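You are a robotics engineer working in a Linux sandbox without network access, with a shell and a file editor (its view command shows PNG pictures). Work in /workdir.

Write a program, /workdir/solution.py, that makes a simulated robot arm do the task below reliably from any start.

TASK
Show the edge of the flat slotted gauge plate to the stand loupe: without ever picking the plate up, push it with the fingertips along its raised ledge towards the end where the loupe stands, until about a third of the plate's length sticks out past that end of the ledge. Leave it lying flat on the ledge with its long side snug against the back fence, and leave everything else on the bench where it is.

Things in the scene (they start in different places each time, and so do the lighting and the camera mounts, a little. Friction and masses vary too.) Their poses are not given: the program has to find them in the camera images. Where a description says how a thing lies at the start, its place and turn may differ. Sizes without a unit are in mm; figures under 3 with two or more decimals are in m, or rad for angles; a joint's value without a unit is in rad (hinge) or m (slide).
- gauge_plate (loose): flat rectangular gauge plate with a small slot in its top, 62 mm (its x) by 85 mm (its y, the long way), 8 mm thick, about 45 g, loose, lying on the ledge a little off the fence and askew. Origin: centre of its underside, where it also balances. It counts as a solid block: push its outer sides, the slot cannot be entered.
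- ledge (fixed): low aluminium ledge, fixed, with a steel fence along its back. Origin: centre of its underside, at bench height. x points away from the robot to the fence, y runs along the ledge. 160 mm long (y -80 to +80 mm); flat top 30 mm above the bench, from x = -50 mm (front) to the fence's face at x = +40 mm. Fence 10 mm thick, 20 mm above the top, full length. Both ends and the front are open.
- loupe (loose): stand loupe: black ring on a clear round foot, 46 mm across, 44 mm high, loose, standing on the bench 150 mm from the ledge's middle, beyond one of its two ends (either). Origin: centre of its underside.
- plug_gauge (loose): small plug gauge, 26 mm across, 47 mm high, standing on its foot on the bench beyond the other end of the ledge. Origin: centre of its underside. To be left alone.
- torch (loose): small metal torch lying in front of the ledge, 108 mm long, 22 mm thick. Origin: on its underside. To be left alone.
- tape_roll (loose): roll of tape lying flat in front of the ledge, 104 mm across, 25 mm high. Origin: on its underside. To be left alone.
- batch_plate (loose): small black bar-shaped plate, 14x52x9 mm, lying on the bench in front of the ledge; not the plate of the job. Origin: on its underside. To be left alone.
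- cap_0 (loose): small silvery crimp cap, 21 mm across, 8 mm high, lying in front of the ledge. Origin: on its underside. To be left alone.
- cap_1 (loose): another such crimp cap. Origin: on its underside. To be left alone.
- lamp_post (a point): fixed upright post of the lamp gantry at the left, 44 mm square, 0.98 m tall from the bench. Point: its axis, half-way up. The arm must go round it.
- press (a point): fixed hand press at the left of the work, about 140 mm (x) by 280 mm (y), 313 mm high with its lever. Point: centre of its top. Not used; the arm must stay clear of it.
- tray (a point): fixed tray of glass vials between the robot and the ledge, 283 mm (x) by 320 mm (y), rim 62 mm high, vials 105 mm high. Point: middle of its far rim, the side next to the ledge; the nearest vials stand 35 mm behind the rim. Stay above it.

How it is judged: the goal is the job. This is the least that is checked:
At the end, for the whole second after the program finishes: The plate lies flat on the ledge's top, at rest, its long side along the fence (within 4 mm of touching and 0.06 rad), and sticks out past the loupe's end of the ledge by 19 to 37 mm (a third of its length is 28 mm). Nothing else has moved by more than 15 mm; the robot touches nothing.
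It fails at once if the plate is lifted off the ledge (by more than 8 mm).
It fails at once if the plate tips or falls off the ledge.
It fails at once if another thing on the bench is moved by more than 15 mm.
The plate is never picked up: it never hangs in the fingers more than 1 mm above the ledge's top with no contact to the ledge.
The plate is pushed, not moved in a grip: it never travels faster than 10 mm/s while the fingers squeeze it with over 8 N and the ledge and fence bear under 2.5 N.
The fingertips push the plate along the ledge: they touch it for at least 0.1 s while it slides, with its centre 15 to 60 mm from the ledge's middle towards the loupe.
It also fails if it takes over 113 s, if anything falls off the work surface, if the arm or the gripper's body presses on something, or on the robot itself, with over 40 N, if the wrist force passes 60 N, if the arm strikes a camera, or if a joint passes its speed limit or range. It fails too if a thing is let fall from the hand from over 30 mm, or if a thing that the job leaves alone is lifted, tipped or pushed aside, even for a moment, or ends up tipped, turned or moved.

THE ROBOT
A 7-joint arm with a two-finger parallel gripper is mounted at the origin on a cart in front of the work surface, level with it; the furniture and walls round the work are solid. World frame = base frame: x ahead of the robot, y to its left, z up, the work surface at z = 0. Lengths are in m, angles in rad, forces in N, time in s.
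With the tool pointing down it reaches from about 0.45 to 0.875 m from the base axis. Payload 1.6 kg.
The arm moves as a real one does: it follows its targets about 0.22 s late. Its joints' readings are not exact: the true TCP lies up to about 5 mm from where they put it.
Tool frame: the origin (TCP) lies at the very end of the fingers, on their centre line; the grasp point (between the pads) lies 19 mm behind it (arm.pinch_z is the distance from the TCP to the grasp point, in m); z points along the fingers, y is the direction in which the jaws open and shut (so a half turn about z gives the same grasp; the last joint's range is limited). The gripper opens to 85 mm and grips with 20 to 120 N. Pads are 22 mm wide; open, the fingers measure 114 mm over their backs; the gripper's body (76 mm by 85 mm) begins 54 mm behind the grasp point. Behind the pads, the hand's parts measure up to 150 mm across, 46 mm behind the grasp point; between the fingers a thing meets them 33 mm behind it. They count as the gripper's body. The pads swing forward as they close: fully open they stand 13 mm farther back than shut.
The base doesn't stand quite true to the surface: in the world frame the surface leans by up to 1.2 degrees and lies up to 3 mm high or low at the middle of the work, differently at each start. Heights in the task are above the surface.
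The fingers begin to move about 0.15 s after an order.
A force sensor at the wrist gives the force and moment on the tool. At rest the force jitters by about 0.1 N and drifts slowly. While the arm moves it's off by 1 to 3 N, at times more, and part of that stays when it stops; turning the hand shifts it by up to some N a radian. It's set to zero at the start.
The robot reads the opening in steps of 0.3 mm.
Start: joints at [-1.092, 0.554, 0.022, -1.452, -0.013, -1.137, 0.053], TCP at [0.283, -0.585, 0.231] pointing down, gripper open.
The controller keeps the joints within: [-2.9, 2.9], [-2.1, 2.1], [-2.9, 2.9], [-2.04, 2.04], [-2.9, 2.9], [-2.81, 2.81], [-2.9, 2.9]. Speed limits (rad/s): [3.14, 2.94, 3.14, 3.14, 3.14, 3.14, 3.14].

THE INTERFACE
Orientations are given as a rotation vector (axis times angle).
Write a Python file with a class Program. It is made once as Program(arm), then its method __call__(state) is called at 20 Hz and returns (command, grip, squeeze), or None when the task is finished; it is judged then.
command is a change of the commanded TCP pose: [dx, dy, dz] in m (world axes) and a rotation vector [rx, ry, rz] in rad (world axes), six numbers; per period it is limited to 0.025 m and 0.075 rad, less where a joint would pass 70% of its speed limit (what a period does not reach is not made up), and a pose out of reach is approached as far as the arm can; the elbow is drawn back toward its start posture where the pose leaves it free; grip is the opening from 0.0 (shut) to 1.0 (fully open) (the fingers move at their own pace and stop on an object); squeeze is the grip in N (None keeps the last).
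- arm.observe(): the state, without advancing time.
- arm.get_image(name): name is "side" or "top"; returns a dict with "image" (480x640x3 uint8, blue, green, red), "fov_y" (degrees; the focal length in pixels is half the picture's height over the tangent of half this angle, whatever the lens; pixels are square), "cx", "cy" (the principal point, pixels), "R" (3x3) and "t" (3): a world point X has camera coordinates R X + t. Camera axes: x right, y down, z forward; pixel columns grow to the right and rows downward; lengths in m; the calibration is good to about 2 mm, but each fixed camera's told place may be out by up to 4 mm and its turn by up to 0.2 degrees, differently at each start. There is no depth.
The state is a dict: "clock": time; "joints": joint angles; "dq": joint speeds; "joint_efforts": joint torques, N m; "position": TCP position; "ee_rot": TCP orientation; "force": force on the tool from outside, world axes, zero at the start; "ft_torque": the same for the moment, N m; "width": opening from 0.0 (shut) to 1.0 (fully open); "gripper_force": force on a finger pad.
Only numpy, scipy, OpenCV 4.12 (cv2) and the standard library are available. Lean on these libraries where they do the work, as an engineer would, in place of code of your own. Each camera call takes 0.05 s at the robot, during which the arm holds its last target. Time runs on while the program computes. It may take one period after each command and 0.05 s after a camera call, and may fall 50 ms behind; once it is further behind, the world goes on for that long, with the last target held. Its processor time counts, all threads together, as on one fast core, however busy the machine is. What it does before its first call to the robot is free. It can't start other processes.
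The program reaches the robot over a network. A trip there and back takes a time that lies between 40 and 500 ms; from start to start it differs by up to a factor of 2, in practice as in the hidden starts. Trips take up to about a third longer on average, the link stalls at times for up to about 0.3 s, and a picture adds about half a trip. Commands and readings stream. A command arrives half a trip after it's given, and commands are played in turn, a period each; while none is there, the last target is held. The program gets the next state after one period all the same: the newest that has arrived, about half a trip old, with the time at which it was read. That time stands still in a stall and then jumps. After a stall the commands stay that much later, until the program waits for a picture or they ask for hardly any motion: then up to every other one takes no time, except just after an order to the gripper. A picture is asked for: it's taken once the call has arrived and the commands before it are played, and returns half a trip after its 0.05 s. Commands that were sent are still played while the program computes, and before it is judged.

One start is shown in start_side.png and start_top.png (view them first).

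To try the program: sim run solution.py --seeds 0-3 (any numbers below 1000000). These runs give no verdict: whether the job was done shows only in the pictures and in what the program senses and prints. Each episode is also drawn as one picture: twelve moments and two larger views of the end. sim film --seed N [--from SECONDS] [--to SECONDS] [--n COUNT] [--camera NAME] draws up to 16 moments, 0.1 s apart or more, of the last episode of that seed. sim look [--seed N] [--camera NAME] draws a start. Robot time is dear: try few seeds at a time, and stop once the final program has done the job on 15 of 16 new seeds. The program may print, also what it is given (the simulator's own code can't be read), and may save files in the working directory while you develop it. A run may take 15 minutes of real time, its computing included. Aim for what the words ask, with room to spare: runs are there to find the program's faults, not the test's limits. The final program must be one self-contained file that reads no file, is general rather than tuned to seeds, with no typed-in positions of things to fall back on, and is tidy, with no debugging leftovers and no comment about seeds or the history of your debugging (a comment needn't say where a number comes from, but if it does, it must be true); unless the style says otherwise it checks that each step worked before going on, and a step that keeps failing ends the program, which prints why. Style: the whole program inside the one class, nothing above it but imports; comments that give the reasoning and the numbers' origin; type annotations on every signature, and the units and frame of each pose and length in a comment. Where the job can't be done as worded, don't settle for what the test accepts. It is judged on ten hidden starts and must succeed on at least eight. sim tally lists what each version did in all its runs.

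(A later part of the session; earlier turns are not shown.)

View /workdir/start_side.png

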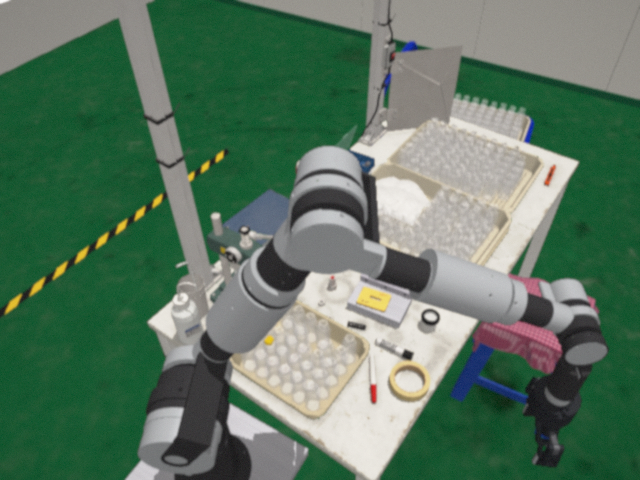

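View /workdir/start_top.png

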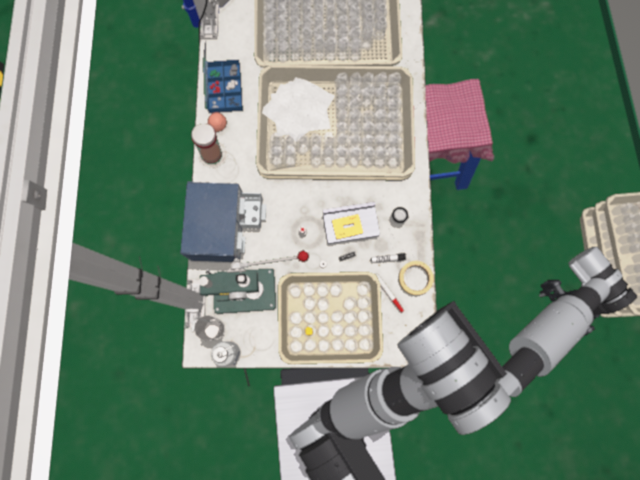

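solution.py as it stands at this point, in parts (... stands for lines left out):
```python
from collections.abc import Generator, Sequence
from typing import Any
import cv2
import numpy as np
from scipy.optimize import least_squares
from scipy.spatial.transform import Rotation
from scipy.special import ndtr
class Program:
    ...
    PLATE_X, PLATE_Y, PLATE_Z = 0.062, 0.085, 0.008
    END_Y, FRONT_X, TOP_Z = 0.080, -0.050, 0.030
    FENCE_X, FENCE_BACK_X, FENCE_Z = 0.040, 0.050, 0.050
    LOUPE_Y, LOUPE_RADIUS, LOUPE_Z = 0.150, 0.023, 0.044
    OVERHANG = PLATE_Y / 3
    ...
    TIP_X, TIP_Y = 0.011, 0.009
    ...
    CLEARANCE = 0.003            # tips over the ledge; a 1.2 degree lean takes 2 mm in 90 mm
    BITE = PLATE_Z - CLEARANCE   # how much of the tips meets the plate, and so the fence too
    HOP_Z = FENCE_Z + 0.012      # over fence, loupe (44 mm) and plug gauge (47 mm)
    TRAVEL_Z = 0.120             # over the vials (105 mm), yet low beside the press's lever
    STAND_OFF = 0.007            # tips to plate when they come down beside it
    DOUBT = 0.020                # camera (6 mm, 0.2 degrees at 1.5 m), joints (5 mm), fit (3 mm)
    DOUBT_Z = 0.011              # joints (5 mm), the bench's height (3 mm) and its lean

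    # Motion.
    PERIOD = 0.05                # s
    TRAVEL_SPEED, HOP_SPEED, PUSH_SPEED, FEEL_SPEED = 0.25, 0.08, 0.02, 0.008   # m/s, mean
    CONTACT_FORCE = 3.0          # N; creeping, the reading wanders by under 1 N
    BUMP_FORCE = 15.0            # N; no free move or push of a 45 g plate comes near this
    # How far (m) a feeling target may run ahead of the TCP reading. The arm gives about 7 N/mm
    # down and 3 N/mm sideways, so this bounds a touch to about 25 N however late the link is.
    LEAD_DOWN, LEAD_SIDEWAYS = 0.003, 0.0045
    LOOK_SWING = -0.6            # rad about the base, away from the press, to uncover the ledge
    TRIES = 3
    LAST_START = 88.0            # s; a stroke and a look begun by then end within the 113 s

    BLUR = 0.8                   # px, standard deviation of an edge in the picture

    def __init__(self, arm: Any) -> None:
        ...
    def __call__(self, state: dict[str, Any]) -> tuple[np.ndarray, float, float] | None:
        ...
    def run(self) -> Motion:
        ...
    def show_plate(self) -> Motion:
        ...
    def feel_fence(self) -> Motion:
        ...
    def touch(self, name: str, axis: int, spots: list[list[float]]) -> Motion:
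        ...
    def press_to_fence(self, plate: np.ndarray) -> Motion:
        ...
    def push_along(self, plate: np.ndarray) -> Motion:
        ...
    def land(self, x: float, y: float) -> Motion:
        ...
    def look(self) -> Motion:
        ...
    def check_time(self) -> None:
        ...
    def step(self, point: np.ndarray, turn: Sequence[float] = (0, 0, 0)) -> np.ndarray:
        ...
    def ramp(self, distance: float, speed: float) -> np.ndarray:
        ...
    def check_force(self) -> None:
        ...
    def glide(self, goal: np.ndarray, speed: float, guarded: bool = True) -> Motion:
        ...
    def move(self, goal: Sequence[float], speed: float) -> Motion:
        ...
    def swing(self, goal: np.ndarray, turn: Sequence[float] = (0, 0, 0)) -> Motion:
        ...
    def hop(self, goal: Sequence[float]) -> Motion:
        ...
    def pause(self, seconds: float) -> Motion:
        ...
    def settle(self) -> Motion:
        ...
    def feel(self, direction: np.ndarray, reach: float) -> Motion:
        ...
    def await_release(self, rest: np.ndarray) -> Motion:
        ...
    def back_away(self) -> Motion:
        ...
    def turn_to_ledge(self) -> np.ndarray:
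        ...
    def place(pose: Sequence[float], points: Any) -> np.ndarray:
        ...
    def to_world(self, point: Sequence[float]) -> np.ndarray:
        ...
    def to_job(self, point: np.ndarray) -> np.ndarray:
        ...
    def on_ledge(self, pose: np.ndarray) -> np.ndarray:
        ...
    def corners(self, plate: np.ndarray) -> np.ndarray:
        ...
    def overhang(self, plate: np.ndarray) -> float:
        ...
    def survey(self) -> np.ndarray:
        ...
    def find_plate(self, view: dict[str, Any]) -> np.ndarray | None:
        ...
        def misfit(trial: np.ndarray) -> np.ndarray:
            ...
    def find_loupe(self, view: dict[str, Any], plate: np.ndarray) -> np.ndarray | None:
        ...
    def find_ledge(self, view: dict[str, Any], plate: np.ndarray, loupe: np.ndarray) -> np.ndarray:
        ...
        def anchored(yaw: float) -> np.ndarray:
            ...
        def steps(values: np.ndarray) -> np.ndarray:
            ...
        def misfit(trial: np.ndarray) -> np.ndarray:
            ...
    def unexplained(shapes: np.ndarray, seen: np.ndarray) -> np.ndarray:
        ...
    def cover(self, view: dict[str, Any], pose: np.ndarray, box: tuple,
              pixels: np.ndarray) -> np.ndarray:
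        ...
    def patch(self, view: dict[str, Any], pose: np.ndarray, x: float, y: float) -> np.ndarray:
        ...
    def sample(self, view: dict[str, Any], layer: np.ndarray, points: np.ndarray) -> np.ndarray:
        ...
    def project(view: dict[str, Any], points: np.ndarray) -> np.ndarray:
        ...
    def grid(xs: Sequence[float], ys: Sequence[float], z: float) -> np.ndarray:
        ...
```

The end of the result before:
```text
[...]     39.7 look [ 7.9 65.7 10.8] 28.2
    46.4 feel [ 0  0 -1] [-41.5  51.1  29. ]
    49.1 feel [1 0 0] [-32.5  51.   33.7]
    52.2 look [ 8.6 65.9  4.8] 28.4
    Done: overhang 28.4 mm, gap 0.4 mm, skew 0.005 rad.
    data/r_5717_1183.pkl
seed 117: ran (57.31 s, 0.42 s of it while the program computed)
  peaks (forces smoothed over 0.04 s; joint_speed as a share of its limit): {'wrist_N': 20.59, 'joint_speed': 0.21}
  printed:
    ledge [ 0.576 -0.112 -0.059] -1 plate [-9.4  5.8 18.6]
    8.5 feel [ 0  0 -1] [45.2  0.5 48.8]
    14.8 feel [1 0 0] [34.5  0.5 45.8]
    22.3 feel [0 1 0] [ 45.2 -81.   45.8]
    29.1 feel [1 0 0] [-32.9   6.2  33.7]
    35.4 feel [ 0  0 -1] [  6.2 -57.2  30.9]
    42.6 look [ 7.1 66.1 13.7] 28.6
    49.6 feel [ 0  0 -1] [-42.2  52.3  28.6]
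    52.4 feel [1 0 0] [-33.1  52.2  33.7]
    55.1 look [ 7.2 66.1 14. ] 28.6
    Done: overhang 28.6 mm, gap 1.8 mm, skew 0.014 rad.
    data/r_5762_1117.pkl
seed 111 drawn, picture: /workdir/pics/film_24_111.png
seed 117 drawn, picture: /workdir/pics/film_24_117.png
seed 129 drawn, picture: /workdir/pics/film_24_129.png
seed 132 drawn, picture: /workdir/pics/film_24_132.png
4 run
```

```bash
cd /workdir; python3 -c "
import pickle,numpy as np
np.set_printoptions(precision=2,suppress=True,linewidth=200)
d=pickle.load(open('data/r_5441_1135.pkl','rb'));L=d['log']
J=np.array([s['joints'] for s,_,_ in L]);print(J.min(0),J.max(0))
for s,t,j in L:
  if np.linalg.norm(s['force'])>20: print(round(s['clock'],2),j*1e3,s['force'])
for s,t,j in L[400:540:6]: print(round(s['clock'],1),j*1e3,(s['position']-t)*1e3,s['force'],s['joints'][3].round(3),s['ee_rot'])
"; sim film --seed 129 --from 21 --to 27 --n 4 --camera side
```

View /workdir/pics/film_24_129.png

```text
[-1.09  0.48 -0.1  -1.99 -0.15 -1.14 -0.81] [-0.    0.74  0.22 -1.45  0.08 -0.54  0.05]
6.7 [45.23 -0.51 51.17] [-4.37  5.01 20.21]
6.75 [45.22 -0.51 51.15] [-5.14  5.29 22.29]
6.8 [45.22 -0.52 51.14] [-5.16  5.41 22.06]
31.3 [  6.19 -55.91  28.93] [-1.62  5.34 19.34]
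31.34 [  6.18 -55.91  28.9 ] [-2.1   5.56 21.34]
31.4 [  6.18 -55.91  28.9 ] [-2.61  5.25 21.98]
31.45 [  6.18 -55.88  28.89] [-2.67  5.19 22.1 ]
31.5 [  6.19 -55.9   28.91] [-2.57  5.41 22.  ]
44.27 [-40.25  50.6   30.17] [-1.08  4.66 20.04]
44.31 [-40.24  50.62  30.14] [-1.61  4.94 22.66]
44.37 [-40.26  50.61  30.11] [-2.27  5.44 27.15]
44.42 [-40.25  50.6   30.1 ] [-2.84  5.77 30.04]
44.47 [-40.23  50.62  30.1 ] [-2.89  5.66 29.76]
44.51 [-40.24  50.61  30.11] [-2.6   5.7  29.12]
44.57 [-40.25  50.62  30.13] [-2.1   5.5  27.61]
20.6 [ 12.78 -59.86  62.5 ] [ 38.12 -37.44   0.5 ] [1.75 2.62 0.33] -1.76 [-3.14  0.01 -0.  ]
20.9 [-13.35 -34.52  62.54] [ 33.32 -32.6    0.54] [2.16 3.19 0.34] -1.846 [ 3.14 -0.01  0.  ]
21.2 [-37.13 -11.62  62.54] [ 20.08 -19.66   0.54] [1.58 2.46 0.  ] -1.919 [ 3.14 -0.01  0.  ]
21.5 [-52.74   3.3   62.5 ] [ 4.86 -4.84  0.92] [1.93 2.84 0.03] -1.964 [ 3.14 -0.01  0.  ]
21.9 [-57.05   7.25  62.31] [ 0.58 -0.85 14.81] [ 1.86  2.16 -0.07] -1.975 [ 3.14 -0.01  0.  ]
22.1 [-56.89   7.47  56.01] [ 0.74 -0.63 22.58] [1.76 2.66 0.05] -1.979 [ 3.14 -0.01  0.  ]
22.4 [-57.74   7.6   39.36] [-0.11 -0.5   6.36] [ 1.57  2.42 -0.37] -1.985 [ 3.14 -0.01  0.  ]
22.8 [-57.41   7.64  33.92] [ 0.22 -0.46  0.92] [2.11 2.31 0.21] -1.986 [ 3.14 -0.01  0.  ]
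23.1 [-57.37   7.74  33.53] [-4.03 -0.33  0.53] [2.04 2.37 0.16] -1.986 [-3.14  0.01 -0.  ]
23.3 [-56.34   7.7   33.17] [-11.83  -0.29   0.17] [ 1.94  1.88 -0.56] -1.983 [ 3.14 -0.01  0.  ]
23.6 [-48.92   7.44  33.37] [-11.72  -0.55   0.37] [ 1.41  2.55 -0.03] -1.964 [-3.14  0.02 -0.  ]
23.9 [-40.27   7.37  33.37] [-4.28 -0.69  0.37] [1.93 2.67 0.28] -1.943 [ 3.14 -0.02  0.  ]
24.2 [-36.31   7.59  33.39] [-0.31 -0.51  0.39] [ 1.65  2.33 -0.23] -1.933 [ 3.14 -0.01  0.  ]
24.6 [-35.89   7.63  33.46] [-2.29 -0.45  0.46] [ 1.61  2.34 -0.11] -1.932 [ 3.14 -0.01  0.  ]
24.9 [-34.47   7.63  33.43] [-3.28 -0.44  0.43] [ 1.79  2.46 -0.03] -1.928 [ 3.14 -0.01  0.  ]
25.1 [-32.69   7.64  33.34] [-3.89 -0.42  0.34] [0.03 2.16 1.37] -1.923 [-3.14  0.01  0.  ]
25.4 [-32.47   7.62  33.15] [ 1.45 -0.49  0.15] [-6.36  3.18  6.18] -1.918 [-3.14  0.02  0.01]
25.7 [-32.53   7.59  32.92] [ 2.03 -0.53 -0.08] [-5.52  2.69  7.14] -1.917 [-3.14  0.02  0.01]
26.1 [-32.93   7.83  33.17] [ 6.5  -0.32  0.17] [2.   2.28 0.08] -1.926 [ 3.14 -0.01  0.  ]
26.4 [-35.72   8.24  33.19] [  4.28   0.11 -23.06] [ 1.9   2.42 -0.2 ] -1.932 [-3.14  0.01 -0.  ]
26.6 [-40.53   8.03  41.53] [ -5.73   7.25 -20.47] [ 1.45  1.82 -0.15] -1.939 [-3.14  0.01  0.  ]
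26.9 [-37.78   6.85  61.74] [-22.3   33.21  -0.26] [ 2.02  2.86 -0.15] -1.926 [-3.14  0.01 -0.01]
27.2 [-24.18 -13.61  62.52] [-26.77  37.79   0.52] [2.36 3.23 0.14] -1.879 [ 3.14 -0.01  0.  ]
27.6 [ -4.6  -41.27  62.12] [-10.48  14.22   0.12] [2.09 1.94 0.26] -1.812 [ 3.14 -0.02  0.  ]
picture: /workdir/pics/part_0_129.png
```

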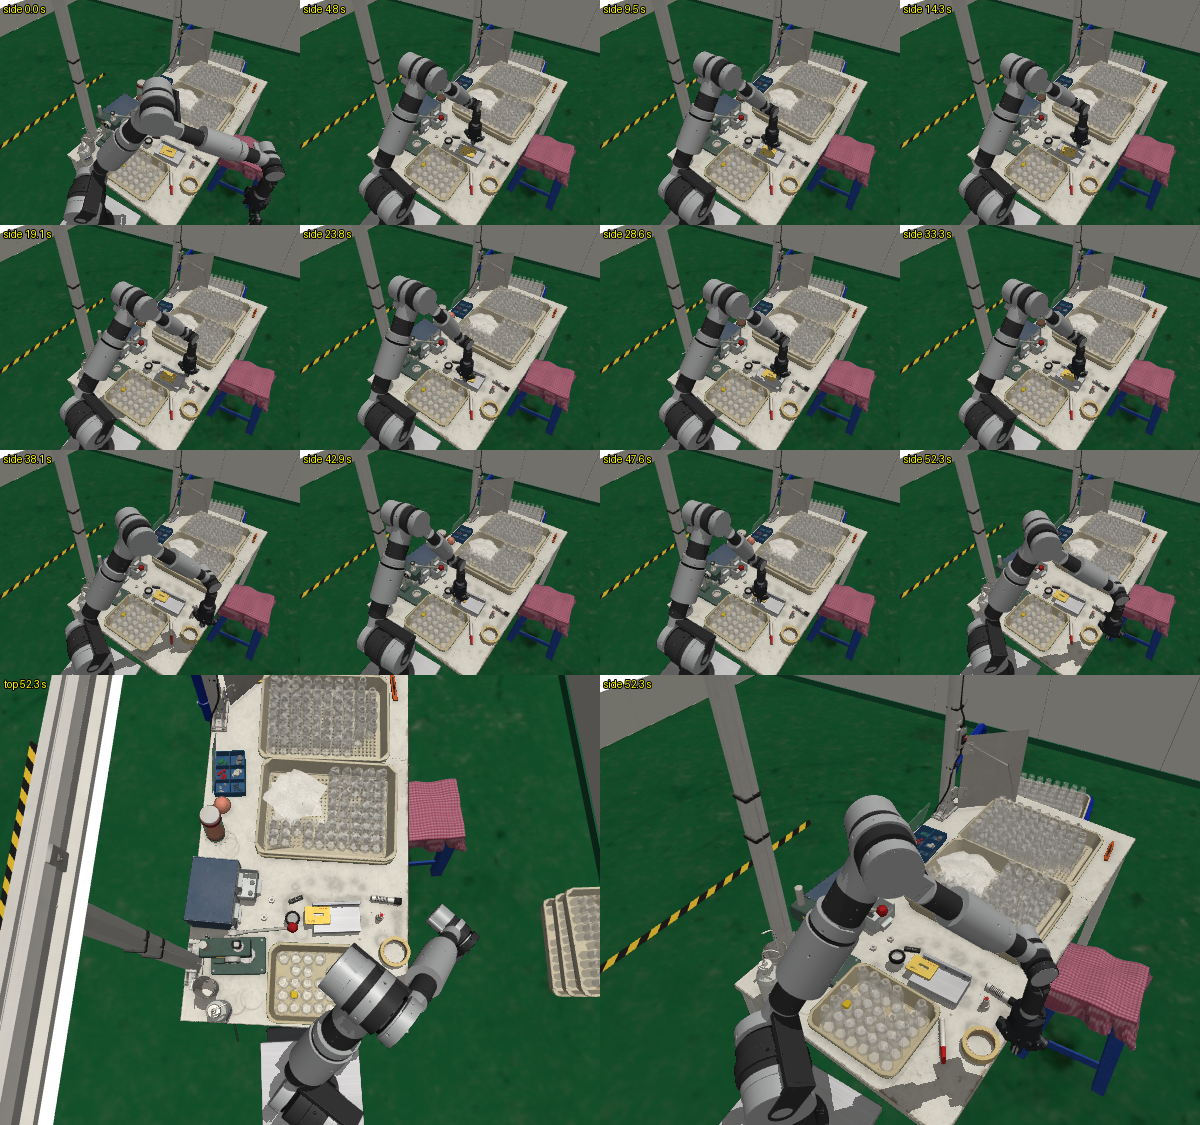

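```bash
cd /workdir; python3 - <<'E'
s=open('solution.py').read()
a="""    # How far (m) a feeling target may run ahead of the TCP reading. The arm gives about 7 N/mm
    # down and 3 N/mm sideways, so this bounds a touch to about 25 N however late the link is.
"""
assert a in s
s=s.replace(a,"""    # How far (m) a feeling target may run ahead of the TCP reading. Touches gave 7 to 10 N/mm
    # down and 3 N/mm sideways, so this bounds them to about 30 N however late the link is.
""")
open('solution.py','w').write(s)
E
sed -n 1,215p solution.py; sim run solution.py --seeds 1000-1007
```

```text
from collections.abc import Generator, Sequence
from typing import Any

import cv2
import numpy as np
from scipy.optimize import least_squares
from scipy.spatial.transform import Rotation
from scipy.special import ndtr


class Program:
    """Slides the gauge plate along the ledge until a third of it overhangs towards the loupe.

    The top camera finds plate, ledge and loupe. Camera and joint errors add up to a centimetre,
    more than the plate is thick, so the shut fingers then feel for the fence's top, face and end.
    From those touches they press the plate to the fence, push it along and press it home again.
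    Presses are checked by where the fingers stop, the push and the result by the camera.

    Lengths are in m, angles in rad, forces in N, times in s. Frames:
      world  the robot's base frame. A "pose" is (x, y, yaw) of a thing in the world, as the
             top camera sees it.
      ledge  origin under the ledge's middle, x to the fence, y along the ledge, z up.
      job    the ledge frame, mirrored if need be so that +y points to the loupe. For the TCP it
             also holds the correction found by touch.
    """

    # A motion: yields one six-number command a period and may return a result.
    Motion = Generator[np.ndarray, None, Any]

    # Sizes from the task sheet (m; positions in the ledge frame).
    PLATE_X, PLATE_Y, PLATE_Z = 0.062, 0.085, 0.008
    END_Y, FRONT_X, TOP_Z = 0.080, -0.050, 0.030
    FENCE_X, FENCE_BACK_X, FENCE_Z = 0.040, 0.050, 0.050
    LOUPE_Y, LOUPE_RADIUS, LOUPE_Z = 0.150, 0.023, 0.044
    OVERHANG = PLATE_Y / 3

    # Half sizes of the shut fingertips (m), jaws along the ledge: half a pad's width in x, and
    # in y about what touches on the fence's end gave. Errors in them cancel, since the faces
    # that feel the fence are the faces that push the plate.
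    TIP_X, TIP_Y = 0.011, 0.009

    # Heights (m, job frame) and margins (m).
    CLEARANCE = 0.003            # tips over the ledge; a 1.2 degree lean takes 2 mm in 90 mm
    BITE = PLATE_Z - CLEARANCE   # how much of the tips meets the plate, and so the fence too
    HOP_Z = FENCE_Z + 0.012      # over fence, loupe (44 mm) and plug gauge (47 mm)
    TRAVEL_Z = 0.120             # over the vials (105 mm), yet low beside the press's lever
    STAND_OFF = 0.007            # tips to plate when they come down beside it
    DOUBT = 0.020                # camera (6 mm, 0.2 degrees at 1.5 m), joints (5 mm), fit (3 mm)
    DOUBT_Z = 0.011              # joints (5 mm), the bench's height (3 mm) and its lean

    # Motion.
    PERIOD = 0.05                # s
    TRAVEL_SPEED, HOP_SPEED, PUSH_SPEED, FEEL_SPEED = 0.25, 0.08, 0.02, 0.008   # m/s, mean
    CONTACT_FORCE = 3.0          # N; creeping, the reading wanders by under 1 N
    BUMP_FORCE = 15.0            # N; no free move or push of a 45 g plate comes near this
    # How far (m) a feeling target may run ahead of the TCP reading. Touches gave 7 to 10 N/mm
    # down and 3 N/mm sideways, so this bounds them to about 30 N however late the link is.
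    LEAD_DOWN, LEAD_SIDEWAYS = 0.003, 0.0045
    LOOK_SWING = -0.6            # rad about the base, away from the press, to uncover the ledge
    TRIES = 3
    LAST_START = 88.0            # s; a stroke and a look begun by then end within the 113 s

    BLUR = 0.8                   # px, standard deviation of an edge in the picture

    def __init__(self, arm: Any) -> None:
        self.arm = arm
        self.state: dict[str, Any] = {}
        self.target = np.zeros(3)       # commanded TCP position, world, m
        self.ledge = np.zeros(3)        # pose of the ledge, world, (m, m, rad)
        self.side = 1                   # sign of the loupe's y in the ledge frame
        self.correction = np.zeros(3)   # TCP reading minus camera's prediction, job axes, m
        self.script = self.run()

    def __call__(self, state: dict[str, Any]) -> tuple[np.ndarray, float, float] | None:
        self.state = state
        command = next(self.script, None)
        if command is None:
            return None
        self.target = self.target + command[:3]
        return command, 0.0, 20.0       # the fingers stay shut: nothing can be gripped

    # ---------------------------------------------------------------- the job

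    def run(self) -> Motion:
        """Does the job, or backs away and says why it could not."""
        self.target = np.array(self.state["position"])
        try:
            yield from self.show_plate()
        except RuntimeError as reason:
            print(f"Stopped: {reason}.")
            yield from self.back_away()

    def show_plate(self) -> Motion:
        plate = self.survey()
        yield from self.swing(self.to_world([self.FENCE_X, 0, self.TRAVEL_Z]), self.turn_to_ledge())
        yield from self.feel_fence()

        # With the fence as a guide, the long push cannot steer the plate off the ledge.
        for _ in range(self.TRIES):
            yield from self.press_to_fence(plate)
            plate = np.array([self.FENCE_X - self.PLATE_X / 2, plate[1], 0.0])
            yield from self.push_along(plate)
            plate = yield from self.look()
            if self.overhang(plate) > self.OVERHANG - 0.006:
                break
        else:
            raise RuntimeError("the plate does not follow the push along the ledge")

        # The push can leave the plate a little off the fence, so always press it home.
        for _ in range(self.TRIES):
            yield from self.press_to_fence(plate)
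            plate = yield from self.look()
            gap = self.FENCE_X - self.PLATE_X / 2 - plate[0]
            result = (f"overhang {self.overhang(plate) * 1e3:.1f} mm, "
                      f"gap {gap * 1e3:.1f} mm, skew {plate[2]:.3f} rad")
            # The task allows 9 mm, 4 mm and 0.06 rad; some is kept back for the camera's error.
            if abs(self.overhang(plate) - self.OVERHANG) > 0.007:
                raise RuntimeError(f"the plate is not where it was pushed to ({result})")
            if gap < 0.003 and abs(plate[2]) < 0.04:
                print(f"Done: {result}.")
                return
        raise RuntimeError(f"the plate does not stay against the fence ({result})")

    def feel_fence(self) -> Motion:
        """Sets the correction, an axis at a time, by touching the fence's top, face and end."""
        middle = (self.FENCE_X + self.FENCE_BACK_X) / 2
        low = self.FENCE_Z - self.BITE
        # Pad and fence together are 32 mm wide; should the top be missed, try to either side.
        tops = [[middle + dx, 0, self.FENCE_Z] for dx in (0, 0.012, -0.012)]
        yield from self.touch("top", 2, tops)
        yield from self.touch("face", 0, [[self.FENCE_X - self.TIP_X, 0, low]] * 2)
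        yield from self.touch("end", 1, [[middle, -self.END_Y - self.TIP_Y, low]] * 2)

    def touch(self, name: str, axis: int, spots: list[list[float]]) -> Motion:
        """Corrects one axis by feeling along it at spots (expected TCP; job frame, m) in turn."""
        direction = np.diag([1.0, 1.0, -1.0])[axis]
        doubt = self.DOUBT_Z if axis == 2 else self.DOUBT
        for spot in spots:
            yield from self.hop(spot - doubt * direction)
            contact = yield from self.feel(direction, 2 * doubt)
            if contact is not None:
                self.correction[axis] += contact[axis] - spot[axis]
                return
        raise RuntimeError(f"the fingers do not find the fence's {name}")

    def press_to_fence(self, plate: np.ndarray) -> Motion:
        """Pushes the plate (x, y, yaw; job frame, m and rad) by its front side to the fence."""
        self.check_time()
        # Press opposite the middle of the stretch that the fence backs, so the plate squares up.
        y = (plate[1] - self.PLATE_Y / 2 + min(plate[1] + self.PLATE_Y / 2, self.END_Y)) / 2
        x = self.corners(plate)[:, 0].min() - self.STAND_OFF - self.TIP_X
        home = self.FENCE_X - self.PLATE_X - self.TIP_X     # TCP's x with the plate snug
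        z = self.TOP_Z + self.CLEARANCE
        yield from self.land(x, y)
        for _ in range(self.TRIES):
            yield from self.move([home - 0.003, y, z], self.PUSH_SPEED)
            contact = yield from self.feel(np.array([1.0, 0, 0]), 0.007)
            yield from self.move([home - self.STAND_OFF, y, z], self.PUSH_SPEED)
            if contact is not None and abs(contact[0] - home) < 0.002:
                return
        raise RuntimeError("the fingers do not stop a plate's width from the fence")

    def push_along(self, plate: np.ndarray) -> Motion:
        """Pushes the plate (x, y, yaw; job frame, m and rad) by its rear end to the overhang."""
        self.check_time()
        # The flat back of a finger spans the plate's centre line, so the plate goes straight;
        # it is set 3 mm to the front so that any turn is into the fence.
        x, z = plate[0] - 0.003, self.TOP_Z + self.CLEARANCE
        stop = self.END_Y + self.OVERHANG - self.PLATE_Y - self.TIP_Y
        # Squaring up to the fence, unseen, may have shifted the plate some 5 mm along it.
        rear = self.corners(plate)[:, 1].min() - 0.005
        yield from self.land(x, rear - self.STAND_OFF - self.TIP_Y)
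        yield from self.move([x, stop, z], self.PUSH_SPEED)
        yield from self.settle()
        yield from self.move([x, stop - self.STAND_OFF, z], self.PUSH_SPEED)

    def land(self, x: float, y: float) -> Motion:
        """Brings the tips down to pushing height at (x, y; job frame, m).

        Where the ledge is under them they feel for it first. That takes out the bench's lean
        and shows that they are beside the plate, not on it.
        """
        if x < self.FRONT_X or y < -self.END_Y + 0.002:
            yield from self.hop([x, y, self.TOP_Z + self.CLEARANCE])
            yield from self.settle()
            return
        yield from self.hop([x, y, self.TOP_Z + self.PLATE_Z + 0.002])
        contact = yield from self.feel(np.array([0, 0, -1.0]), self.PLATE_Z + 0.008)
        if contact is None or contact[2] > self.TOP_Z + self.BITE:
            raise RuntimeError("the fingers do not come down on the ledge beside the plate")
        self.correction[2] += contact[2] - self.TOP_Z
        yield from self.move([x, y, self.TOP_Z + self.CLEARANCE], self.PUSH_SPEED)

    def look(self) -> Motion:
        """Swings the arm out of the view; returns the plate's (x, y, yaw; job frame, m, rad)."""
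        above = self.to_world([*self.to_job(self.target)[:2], self.TRAVEL_Z])
        yield from self.glide(above, self.TRAVEL_SPEED / 2)
        yield from self.swing(self.place([0, 0, self.LOOK_SWING], [*self.ledge[:2], self.TRAVEL_Z]))
        yield from self.settle()
        for _ in range(self.TRIES):
            pose = self.find_plate(self.arm.get_image("top"))
            if pose is not None:
                return self.on_ledge(pose)
        raise RuntimeError("the plate is no longer seen")

    def check_time(self) -> None:
        if self.state["clock"] > self.LAST_START:
            raise RuntimeError("no time is left for another stroke")

    # ---------------------------------------------------------------- motion

    def step(self, point: np.ndarray, turn: Sequence[float] = (0, 0, 0)) -> np.ndarray:
        """The command that takes the target to point (world, m) and turns it (world, rad)."""
        return np.r_[point - self.target, turn]

seed 1000: ran (58.32 s, 0.35 s of it while the program computed)
  peaks (forces smoothed over 0.04 s; joint_speed as a share of its limit): {'wrist_N': 26.63, 'joint_speed': 0.21}
  printed:
    Done: overhang 27.9 mm, gap 0.9 mm, skew 0.021 rad.
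seed 1001: ran (63.07 s, 0.39 s of it while the program computed)
  peaks (forces smoothed over 0.04 s; joint_speed as a share of its limit): {'wrist_N': 20.54, 'joint_speed': 0.2}
  printed:
    Done: overhang 27.5 mm, gap -0.5 mm, skew 0.011 rad.
seed 1002: ran (53.47 s, 0.33 s of it while the program computed)
  peaks (forces smoothed over 0.04 s; joint_speed as a share of its limit): {'wrist_N': 22.39, 'joint_speed': 0.18}
  printed:
    Done: overhang 28.6 mm, gap 0.8 mm, skew 0.004 rad.
seed 1003: ran (58.55 s, 0.28 s of it while the program computed)
  peaks (forces smoothed over 0.04 s; joint_speed as a share of its limit): {'wrist_N': 23.97, 'joint_speed': 0.21}
  printed:
    Done: overhang 29.6 mm, gap 0.4 mm, skew 0.012 rad.
seed 1004: ran (58.82 s, 0.34 s of it while the program computed)
  peaks (forces smoothed over 0.04 s; joint_speed as a share of its limit): {'wrist_N': 17.92, 'joint_speed': 0.19}
  printed:
    Done: overhang 27.4 mm, gap 0.5 mm, skew 0.024 rad.
seed 1005: ran (53.95 s, 0.42 s of it while the program computed)
  peaks (forces smoothed over 0.04 s; joint_speed as a share of its limit): {'wrist_N': 20.86, 'joint_speed': 0.19}
  printed:
    Done: overhang 29.1 mm, gap 0.2 mm, skew 0.009 rad.
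seed 1006: ran (55.13 s, 0.27 s of it while the program computed)
  peaks (forces smoothed over 0.04 s; joint_speed as a share of its limit): {'wrist_N': 17.14, 'joint_speed': 0.19}
  printed:
    Done: overhang 27.6 mm, gap 0.5 mm, skew 0.013 rad.
seed 1007: ran (58.92 s, 0.35 s of it while the program computed)
  peaks (forces smoothed over 0.04 s; joint_speed as a share of its limit): {'wrist_N': 21.05, 'joint_speed': 0.2}
  printed:
    Done: overhang 26.8 mm, gap 0.9 mm, skew 0.020 rad.
seed 1000 drawn, picture: /workdir/pics/film_32_1000.png
seed 1001 drawn, picture: /workdir/pics/film_32_1001.png
seed 1002 drawn, picture: /workdir/pics/film_32_1002.png
seed 1003 drawn, picture: /workdir/pics/film_32_1003.png
seed 1004 drawn, picture: /workdir/pics/film_32_1004.png
seed 1005 drawn, picture: /workdir/pics/film_32_1005.png
seed 1006 drawn, picture: /workdir/pics/film_32_1006.png
seed 1007 drawn, picture: /workdir/pics/film_32_1007.png
8 run
```

```bash
cd /workdir; sim run solution.py --seeds 1008-1015 | grep -v -e drawn -e printed; for s in $(seq 1000 1015); do sim look --seed $s --camera top; done | awk '{print $2}' > l2.txt; python3 -c "
import cv2,glob,numpy as np
T=[]
for s,f in zip(range(1000,1016),open('l2.txt').read().split()):
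    a=cv2.imread(f); b=cv2.resize(cv2.imread(glob.glob(f'pics/film_*_{s}.png')[0])[675:,:600],(640,480),interpolation=cv2.INTER_CUBIC)
    z=np.hstack([cv2.resize(x[185:305,275:450],None,fx=2.7,fy=2.7,interpolation=cv2.INTER_CUBIC) for x in (a,b)]); cv2.putText(z,str(s),(0,20),0,.7,(0,0,255),2);T.append(z)
for k in (0,1): cv2.imwrite(f'end{k}.png',np.vstack([np.hstack(T[i:i+2]) for i in range(8*k,8*k+8,2)]))
"; sim tally
```

View /workdir/end0.png

View /workdir/end1.png

```text
seed 1008: ran (52.67 s, 0.3 s of it while the program computed)
  peaks (forces smoothed over 0.04 s; joint_speed as a share of its limit): {'wrist_N': 22.97, 'joint_speed': 0.19}
    Done: overhang 29.0 mm, gap 1.0 mm, skew 0.010 rad.
seed 1009: ran (53.35 s, 0.33 s of it while the program computed)
  peaks (forces smoothed over 0.04 s; joint_speed as a share of its limit): {'wrist_N': 20.48, 'joint_speed': 0.19}
    Done: overhang 29.1 mm, gap -0.9 mm, skew 0.001 rad.
seed 1010: ran (53.05 s, 0.31 s of it while the program computed)
  peaks (forces smoothed over 0.04 s; joint_speed as a share of its limit): {'wrist_N': 26.73, 'joint_speed': 0.21}
    Done: overhang 28.1 mm, gap 0.2 mm, skew 0.019 rad.
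seed 1011: ran (56.08 s, 0.32 s of it while the program computed)
  peaks (forces smoothed over 0.04 s; joint_speed as a share of its limit): {'wrist_N': 28.46, 'joint_speed': 0.2}
    Done: overhang 28.1 mm, gap 0.3 mm, skew 0.020 rad.
seed 1012: ran (53.95 s, 0.33 s of it while the program computed)
  peaks (forces smoothed over 0.04 s; joint_speed as a share of its limit): {'wrist_N': 34.31, 'joint_speed': 0.22}
    Done: overhang 30.0 mm, gap 0.8 mm, skew 0.010 rad.
seed 1013: ran (58.6 s, 0.38 s of it while the program computed)
  peaks (forces smoothed over 0.04 s; joint_speed as a share of its limit): {'wrist_N': 25.02, 'joint_speed': 0.2}
    Done: overhang 28.0 mm, gap 0.5 mm, skew 0.012 rad.
seed 1014: ran (55.12 s, 0.38 s of it while the program computed)
  peaks (forces smoothed over 0.04 s; joint_speed as a share of its limit): {'wrist_N': 25.06, 'joint_speed': 0.19}
    Done: overhang 26.3 mm, gap 0.4 mm, skew 0.014 rad.
seed 1015: ran (56.13 s, 0.32 s of it while the program computed)
  peaks (forces smoothed over 0.04 s; joint_speed as a share of its limit): {'wrist_N': 17.6, 'joint_speed': 0.18}
    Done: overhang 28.7 mm, gap -0.2 mm, skew 0.014 rad.
8 run
version 1, grab.py: 2 runs, on seeds 0-1; peak wrist force 0 N, highest fall 0 mm, largest shift of a thing to be left alone 0 mm
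version 2, grab.py: 10 runs, on seeds 2-11; peak wrist force 0 N, highest fall 0 mm, largest shift of a thing to be left alone 0 mm
version 3, exp.py: 1 runs, on seeds 2; peak wrist force 20 N, highest fall 0 mm, largest shift of a thing to be left alone 0 mm
version 4, dev.py: 2 runs, on seeds 1-2; peak wrist force 23 N, highest fall 0 mm, largest shift of a thing to be left alone 0 mm
version 5, exp2.py: 1 runs, on seeds 2; peak wrist force 1 N, highest fall 0 mm, largest shift of a thing to be left alone 0 mm
version 6, dev.py: 4 runs, on seeds 3-6; peak wrist force 27 N, highest fall 0 mm, largest shift of a thing to be left alone 0 mm
version 7, dev.py: 4 runs, on seeds 111,117,129,132; peak wrist force 30 N, highest fall 0 mm, largest shift of a thing to be left alone 0 mm
version 8, solution.py as it stands: 16 runs, on seeds 1000-1015; peak wrist force 34 N, highest fall 0 mm, largest shift of a thing to be left alone 0 mm
```

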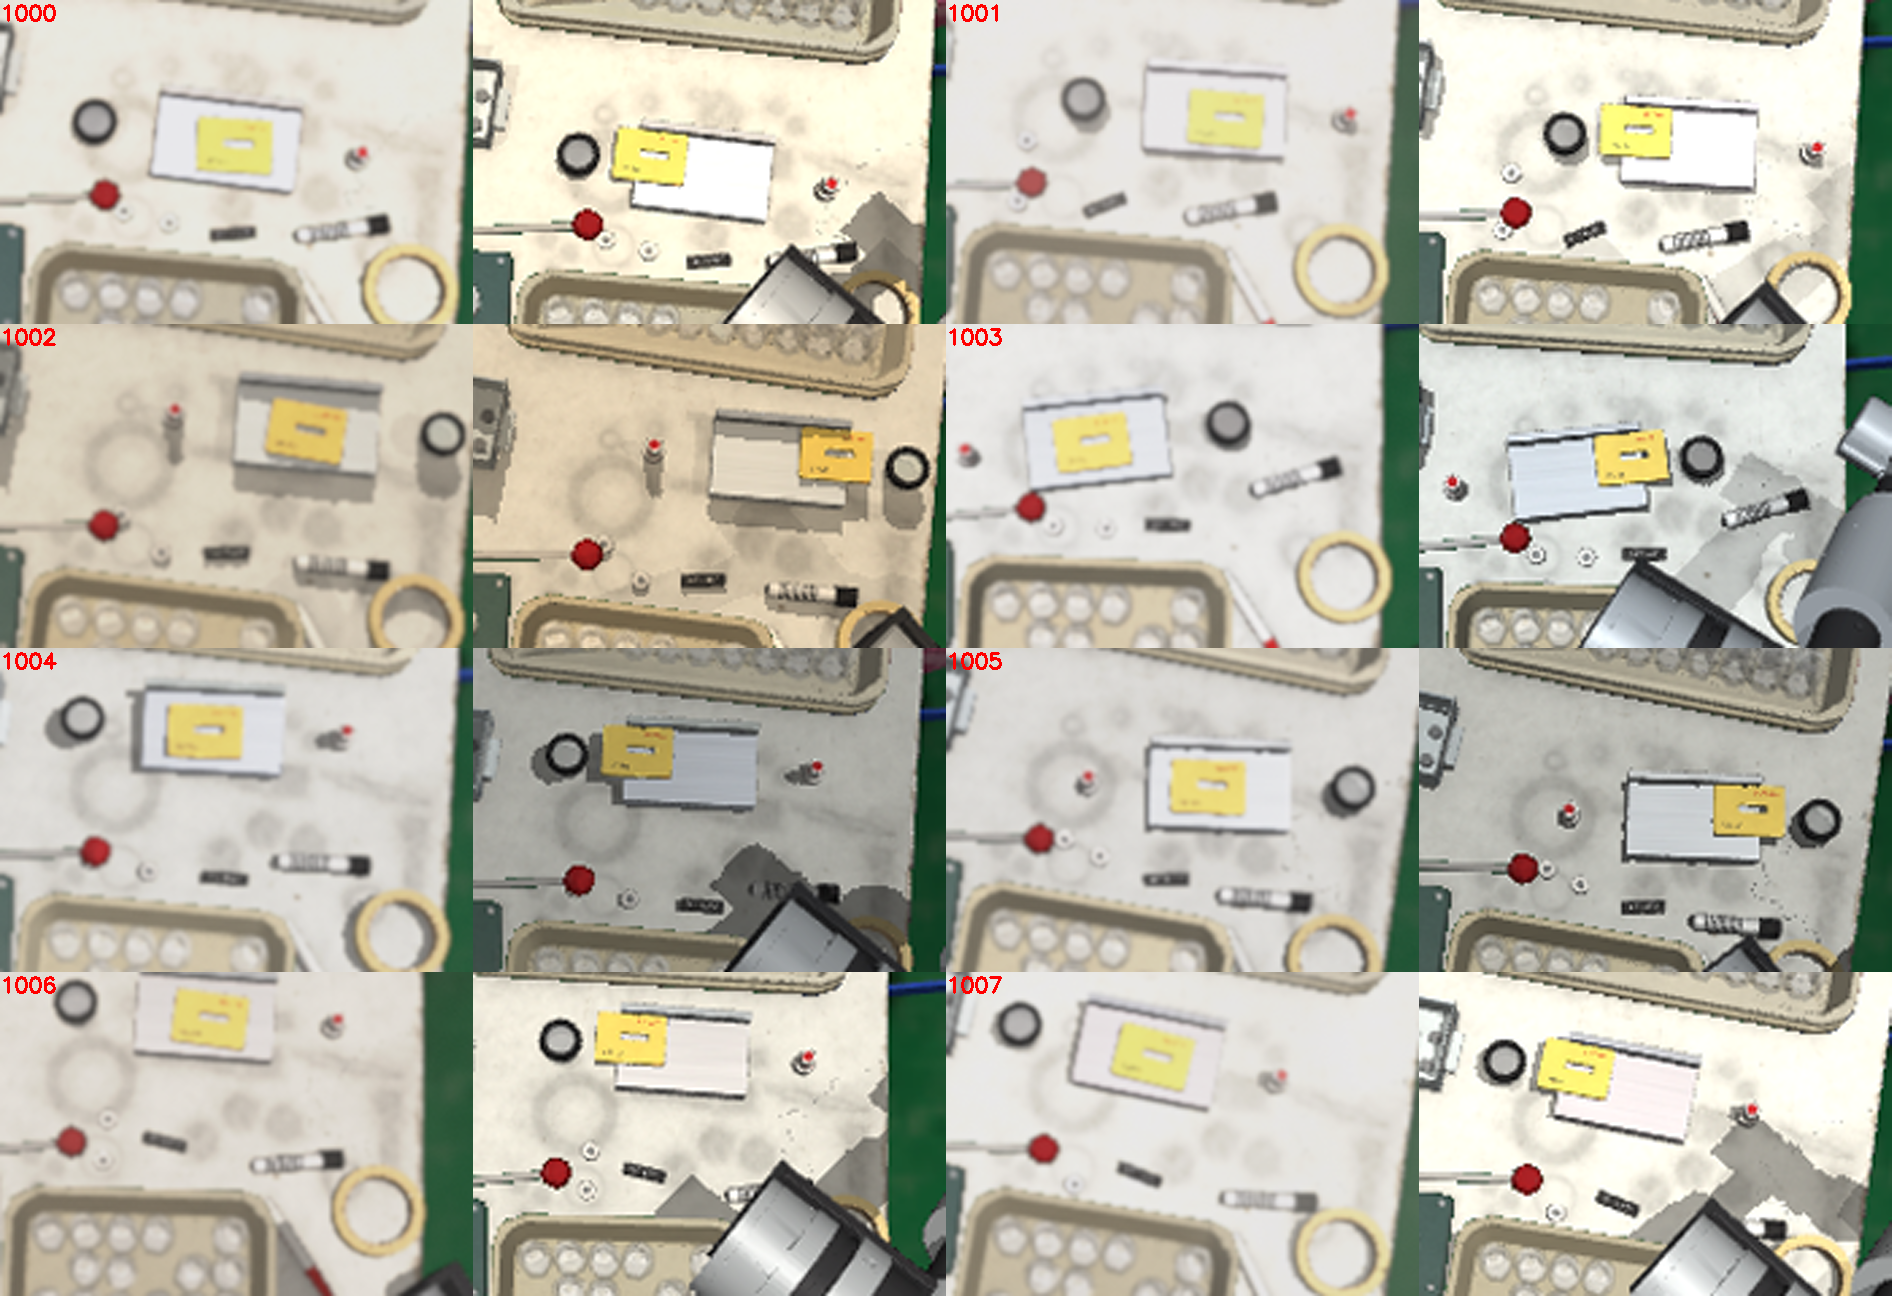

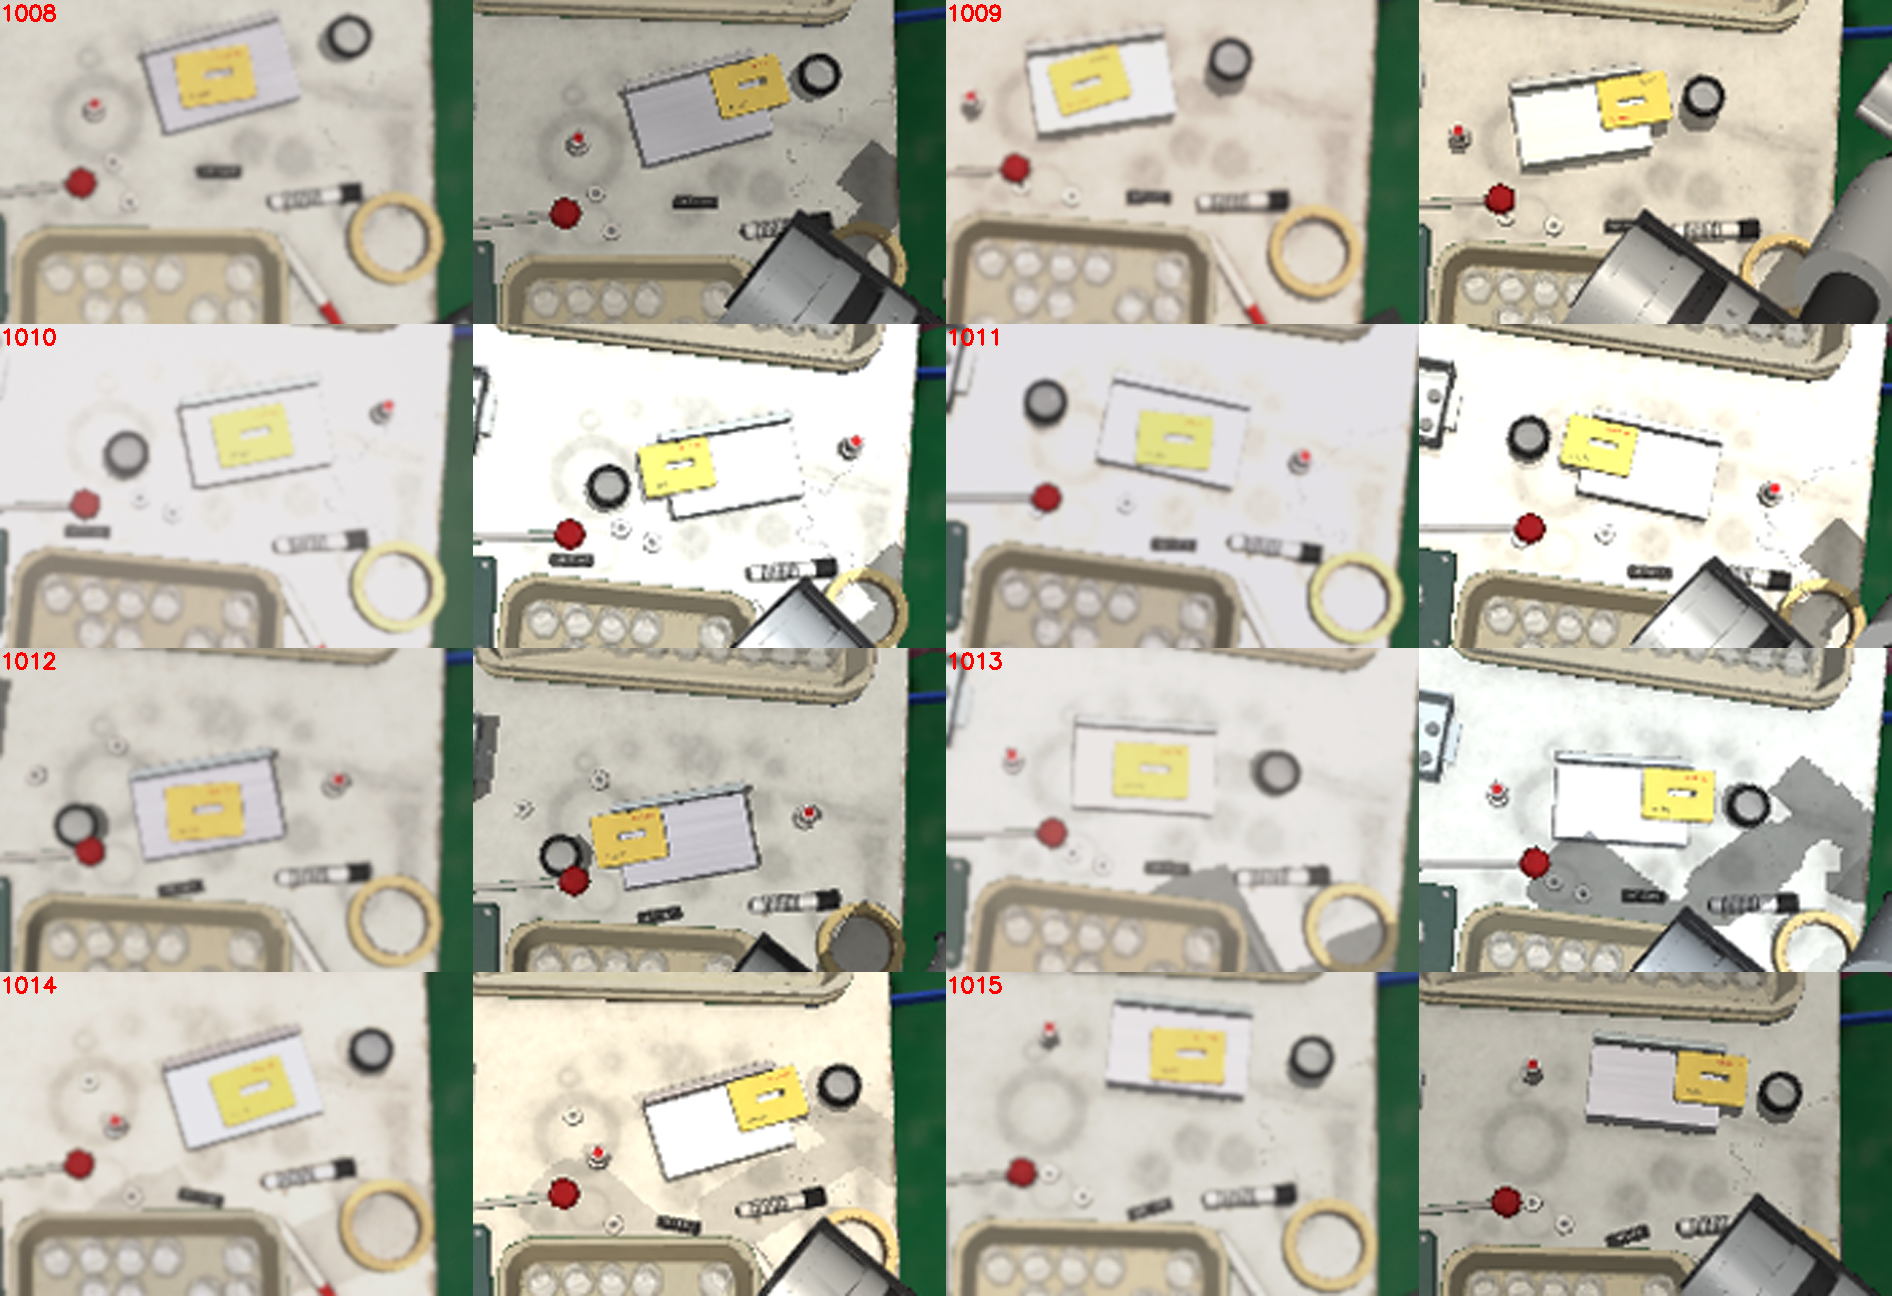

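```bash
cd /workdir; grep -n -i -E "dbg|seed|pickle|open\(|print" solution.py; sed -n '/def survey/,/def cover/p' solution.py | head -120; mkdir -p scratch; mv chk.py common.py dev.py devtail.py exp.py exp2.py grab.py knob.py plot.py tv*.py v1.py vis.py *.txt z*.png end?.png top.png side.png data scratch/; rm -rf __pycache__; ls
```

```text
90:            print(f"Stopped: {reason}.")
120:                print(f"Done: {result}.")
406:        # discounts the slot and the print.
    def survey(self) -> np.ndarray:
        """Finds loupe and ledge; returns the plate's (x, y, yaw; job frame, m, rad)."""
        for _ in range(self.TRIES):
            view = self.arm.get_image("top")
            plate = self.find_plate(view)
            loupe = None if plate is None else self.find_loupe(view, plate)
            if loupe is not None:
                break
        else:
            raise RuntimeError(f"the {'plate' if plate is None else 'loupe'} is not seen")
        self.side = 1 if loupe[1] > plate[1] else -1
        self.ledge = self.find_ledge(view, plate, loupe)
        plate = self.on_ledge(plate)
        xs = self.corners(plate)[:, 0]
        if xs.min() < self.FRONT_X - 0.010 or xs.max() > self.FENCE_X + 0.005:
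            raise RuntimeError("the plate is not seen lying on the ledge")
        return plate

    def find_plate(self, view: dict[str, Any]) -> np.ndarray | None:
        """The pose (world; m, m, rad) of the yellow rectangle of the plate's size, if any."""
        blue, green, red = cv2.split(view["image"].astype(np.float32))
        # As a share of the brightness, yellowness changes little in a shadow.
        yellow = (np.minimum(green, red) - blue) / (green + 10)
        cell, z = 0.002, self.TOP_Z + self.PLATE_Z
        # A plan view of what lies ahead of the robot within its reach (0.875 m).
        plan = self.grid(np.arange(0.3, 0.9, cell), np.arange(-0.6, 0.6, cell), z)
        chart = self.sample(view, yellow, plan)
        pose, least = None, 0.010       # its sides may be 10 mm out: three pixels
        for level in np.arange(0.15, 0.45, 0.05):
            blobs = cv2.findContours(np.uint8(chart > level), cv2.RETR_EXTERNAL,
                                     cv2.CHAIN_APPROX_SIMPLE)[0]
            for blob in blobs:
                (column, row), (width, height), degrees = cv2.minAreaRect(blob)
                miss = np.abs(np.sort([width, height]) * cell - [self.PLATE_X, self.PLATE_Y]).max()
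                if miss < least and cv2.contourArea(blob) > 0.8 * width * height:
                    yaw = (0 if width > height else np.pi / 2) - np.radians(degrees)
                    yaw = (yaw + np.pi / 2) % np.pi - np.pi / 2
                    pose, least = np.r_[plan[round(row), round(column), :2], yaw], miss
        if pose is None:
            return None
        x, y = self.PLATE_X / 2, self.PLATE_Y / 2
        pixels = self.patch(view, pose, x + 0.010, y + 0.010)
        seen = yellow[pixels[:, 1], pixels[:, 0]]

        # A pixel spans 3 mm, so the whole blurred outline is fitted. The robust loss
        # discounts the slot and the print.
        def misfit(trial: np.ndarray) -> np.ndarray:
            inside = self.cover(view, trial, ((-x, x), (-y, y), (z,)), pixels)
            return self.unexplained(np.c_[inside, 1 - inside], seen)

        return least_squares(misfit, pose, x_scale=[0.001, 0.001, 0.02], loss="soft_l1",
                             f_scale=0.05, max_nfev=30).x

    def find_loupe(self, view: dict[str, Any], plate: np.ndarray) -> np.ndarray | None:
        """The centre (x, y; world, m) of a black ring round a bright lens, if there is one.

        It is sought beyond both ends of the plate, whose pose (world; m, m, rad) is given.
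        """
        grey = view["image"].astype(np.float32).mean(axis=2)
        angles = np.linspace(0, 2 * np.pi, 24, endpoint=False)
        circle = np.c_[np.cos(angles), np.sin(angles), np.zeros(24)]
        # The plate can lie up to about 40 mm off the ledge's middle, and askew.
        ys = self.LOUPE_Y + np.arange(-0.040, 0.040, 0.001)
        spots = self.grid(np.arange(-0.05, 0.06, 0.001), np.r_[-ys, ys], self.LOUPE_Z)
        centres = self.place(plate, spots.reshape(-1, 1, 3))
        lens, ring, around = (self.sample(view, grey, centres + (self.LOUPE_RADIUS + out) * circle)
                              for out in (-0.011, -0.002, 0.007))
        # Glare can turn the ring grey, but all round it stays darker than lens and bench.
        contrast = np.mean(1 - ring / (np.minimum(lens, around) + 1), axis=1)
        if contrast.max() < 0.14:       # in trial pictures: loupe over 0.25, all else under 0.09
            return None
        return centres[contrast > 0.9 * contrast.max(), 0, :2].mean(axis=0)

    def find_ledge(self, view: dict[str, Any], plate: np.ndarray, loupe: np.ndarray) -> np.ndarray:
        """The ledge's pose from the plate's pose and the loupe's centre (all world; m, rad).

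        The ledge can be as white as the bench, or crossed by the arm's shadow. So its faces are
        fitted to the steps between neighbouring pixels, which a shadow spoils only at its rim,
        in tint as well as brightness, and the loupe serves as an anchor.
        """
        blue, green, red = cv2.split(np.log(view["image"].astype(np.float32) + 10))
        layers = np.dstack([blue + green + red, blue - red, blue + red - 2 * green])

        def anchored(yaw: float) -> np.ndarray:
            return np.r_[self.place([*loupe, yaw], [0, -self.side * self.LOUPE_Y, 0])[:2], yaw]

        # The ledge runs roughly along the line from plate to loupe. Take it with a 25 mm
        # border, but without the plate and its blurred rim.
        dx, dy = self.side * (loupe - plate[:2])
        rough = np.arctan2(-dx, dy)
        pixels = self.patch(view, anchored(rough), self.FENCE_BACK_X + 0.025, self.END_Y + 0.015)
        x, y = self.PLATE_X / 2 + 0.005, self.PLATE_Y / 2 + 0.005
        hidden = ((-x, x), (-y, y), (self.TOP_Z, self.TOP_Z + self.PLATE_Z))
        pixels = pixels[self.cover(view, plate, hidden, pixels) < 0.1]
        pixels = np.vstack([pixels, pixels + [1, 0], pixels + [0, 1]])

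        def steps(values: np.ndarray) -> np.ndarray:
            here, right, below = np.split(values, 3)
            return np.vstack([right - here, below - here])

        seen = steps(layers[pixels[:, 1], pixels[:, 0]])
        seen /= seen.std(axis=0) + 0.005    # each layer counts alike, unless it is only noise
        ends = (-self.END_Y, self.END_Y)
        body, fence = (self.FRONT_X, self.FENCE_BACK_X), (self.FENCE_X, self.FENCE_BACK_X)
        boxes = [(body, ends, (0, self.TOP_Z)), (body, ends, (self.TOP_Z,)),
                 ((self.FRONT_X,), ends, (0, self.TOP_Z)),
                 (fence, ends, (self.TOP_Z, self.FENCE_Z)), (fence, ends, (self.FENCE_Z,))]

        def misfit(trial: np.ndarray) -> np.ndarray:
            shapes = np.column_stack([self.cover(view, trial, box, pixels) for box in boxes])
            return self.unexplained(steps(shapes), seen).ravel()

        # Turn the ledge about the loupe, then let the picture have the last few millimetres.
        pose = min((anchored(yaw) for yaw in rough + np.arange(-0.15, 0.15, 0.01)),
                   key=lambda trial: np.sum(misfit(trial) ** 2))
        leeway = np.array([0.004, 0.004, 0.04])
        return least_squares(misfit, pose, bounds=(pose - leeway, pose + leeway), x_scale=leeway,
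                             max_nfev=15).x

    @staticmethod
pics
scratch
solution.py
start_side.png
start_top.png
```

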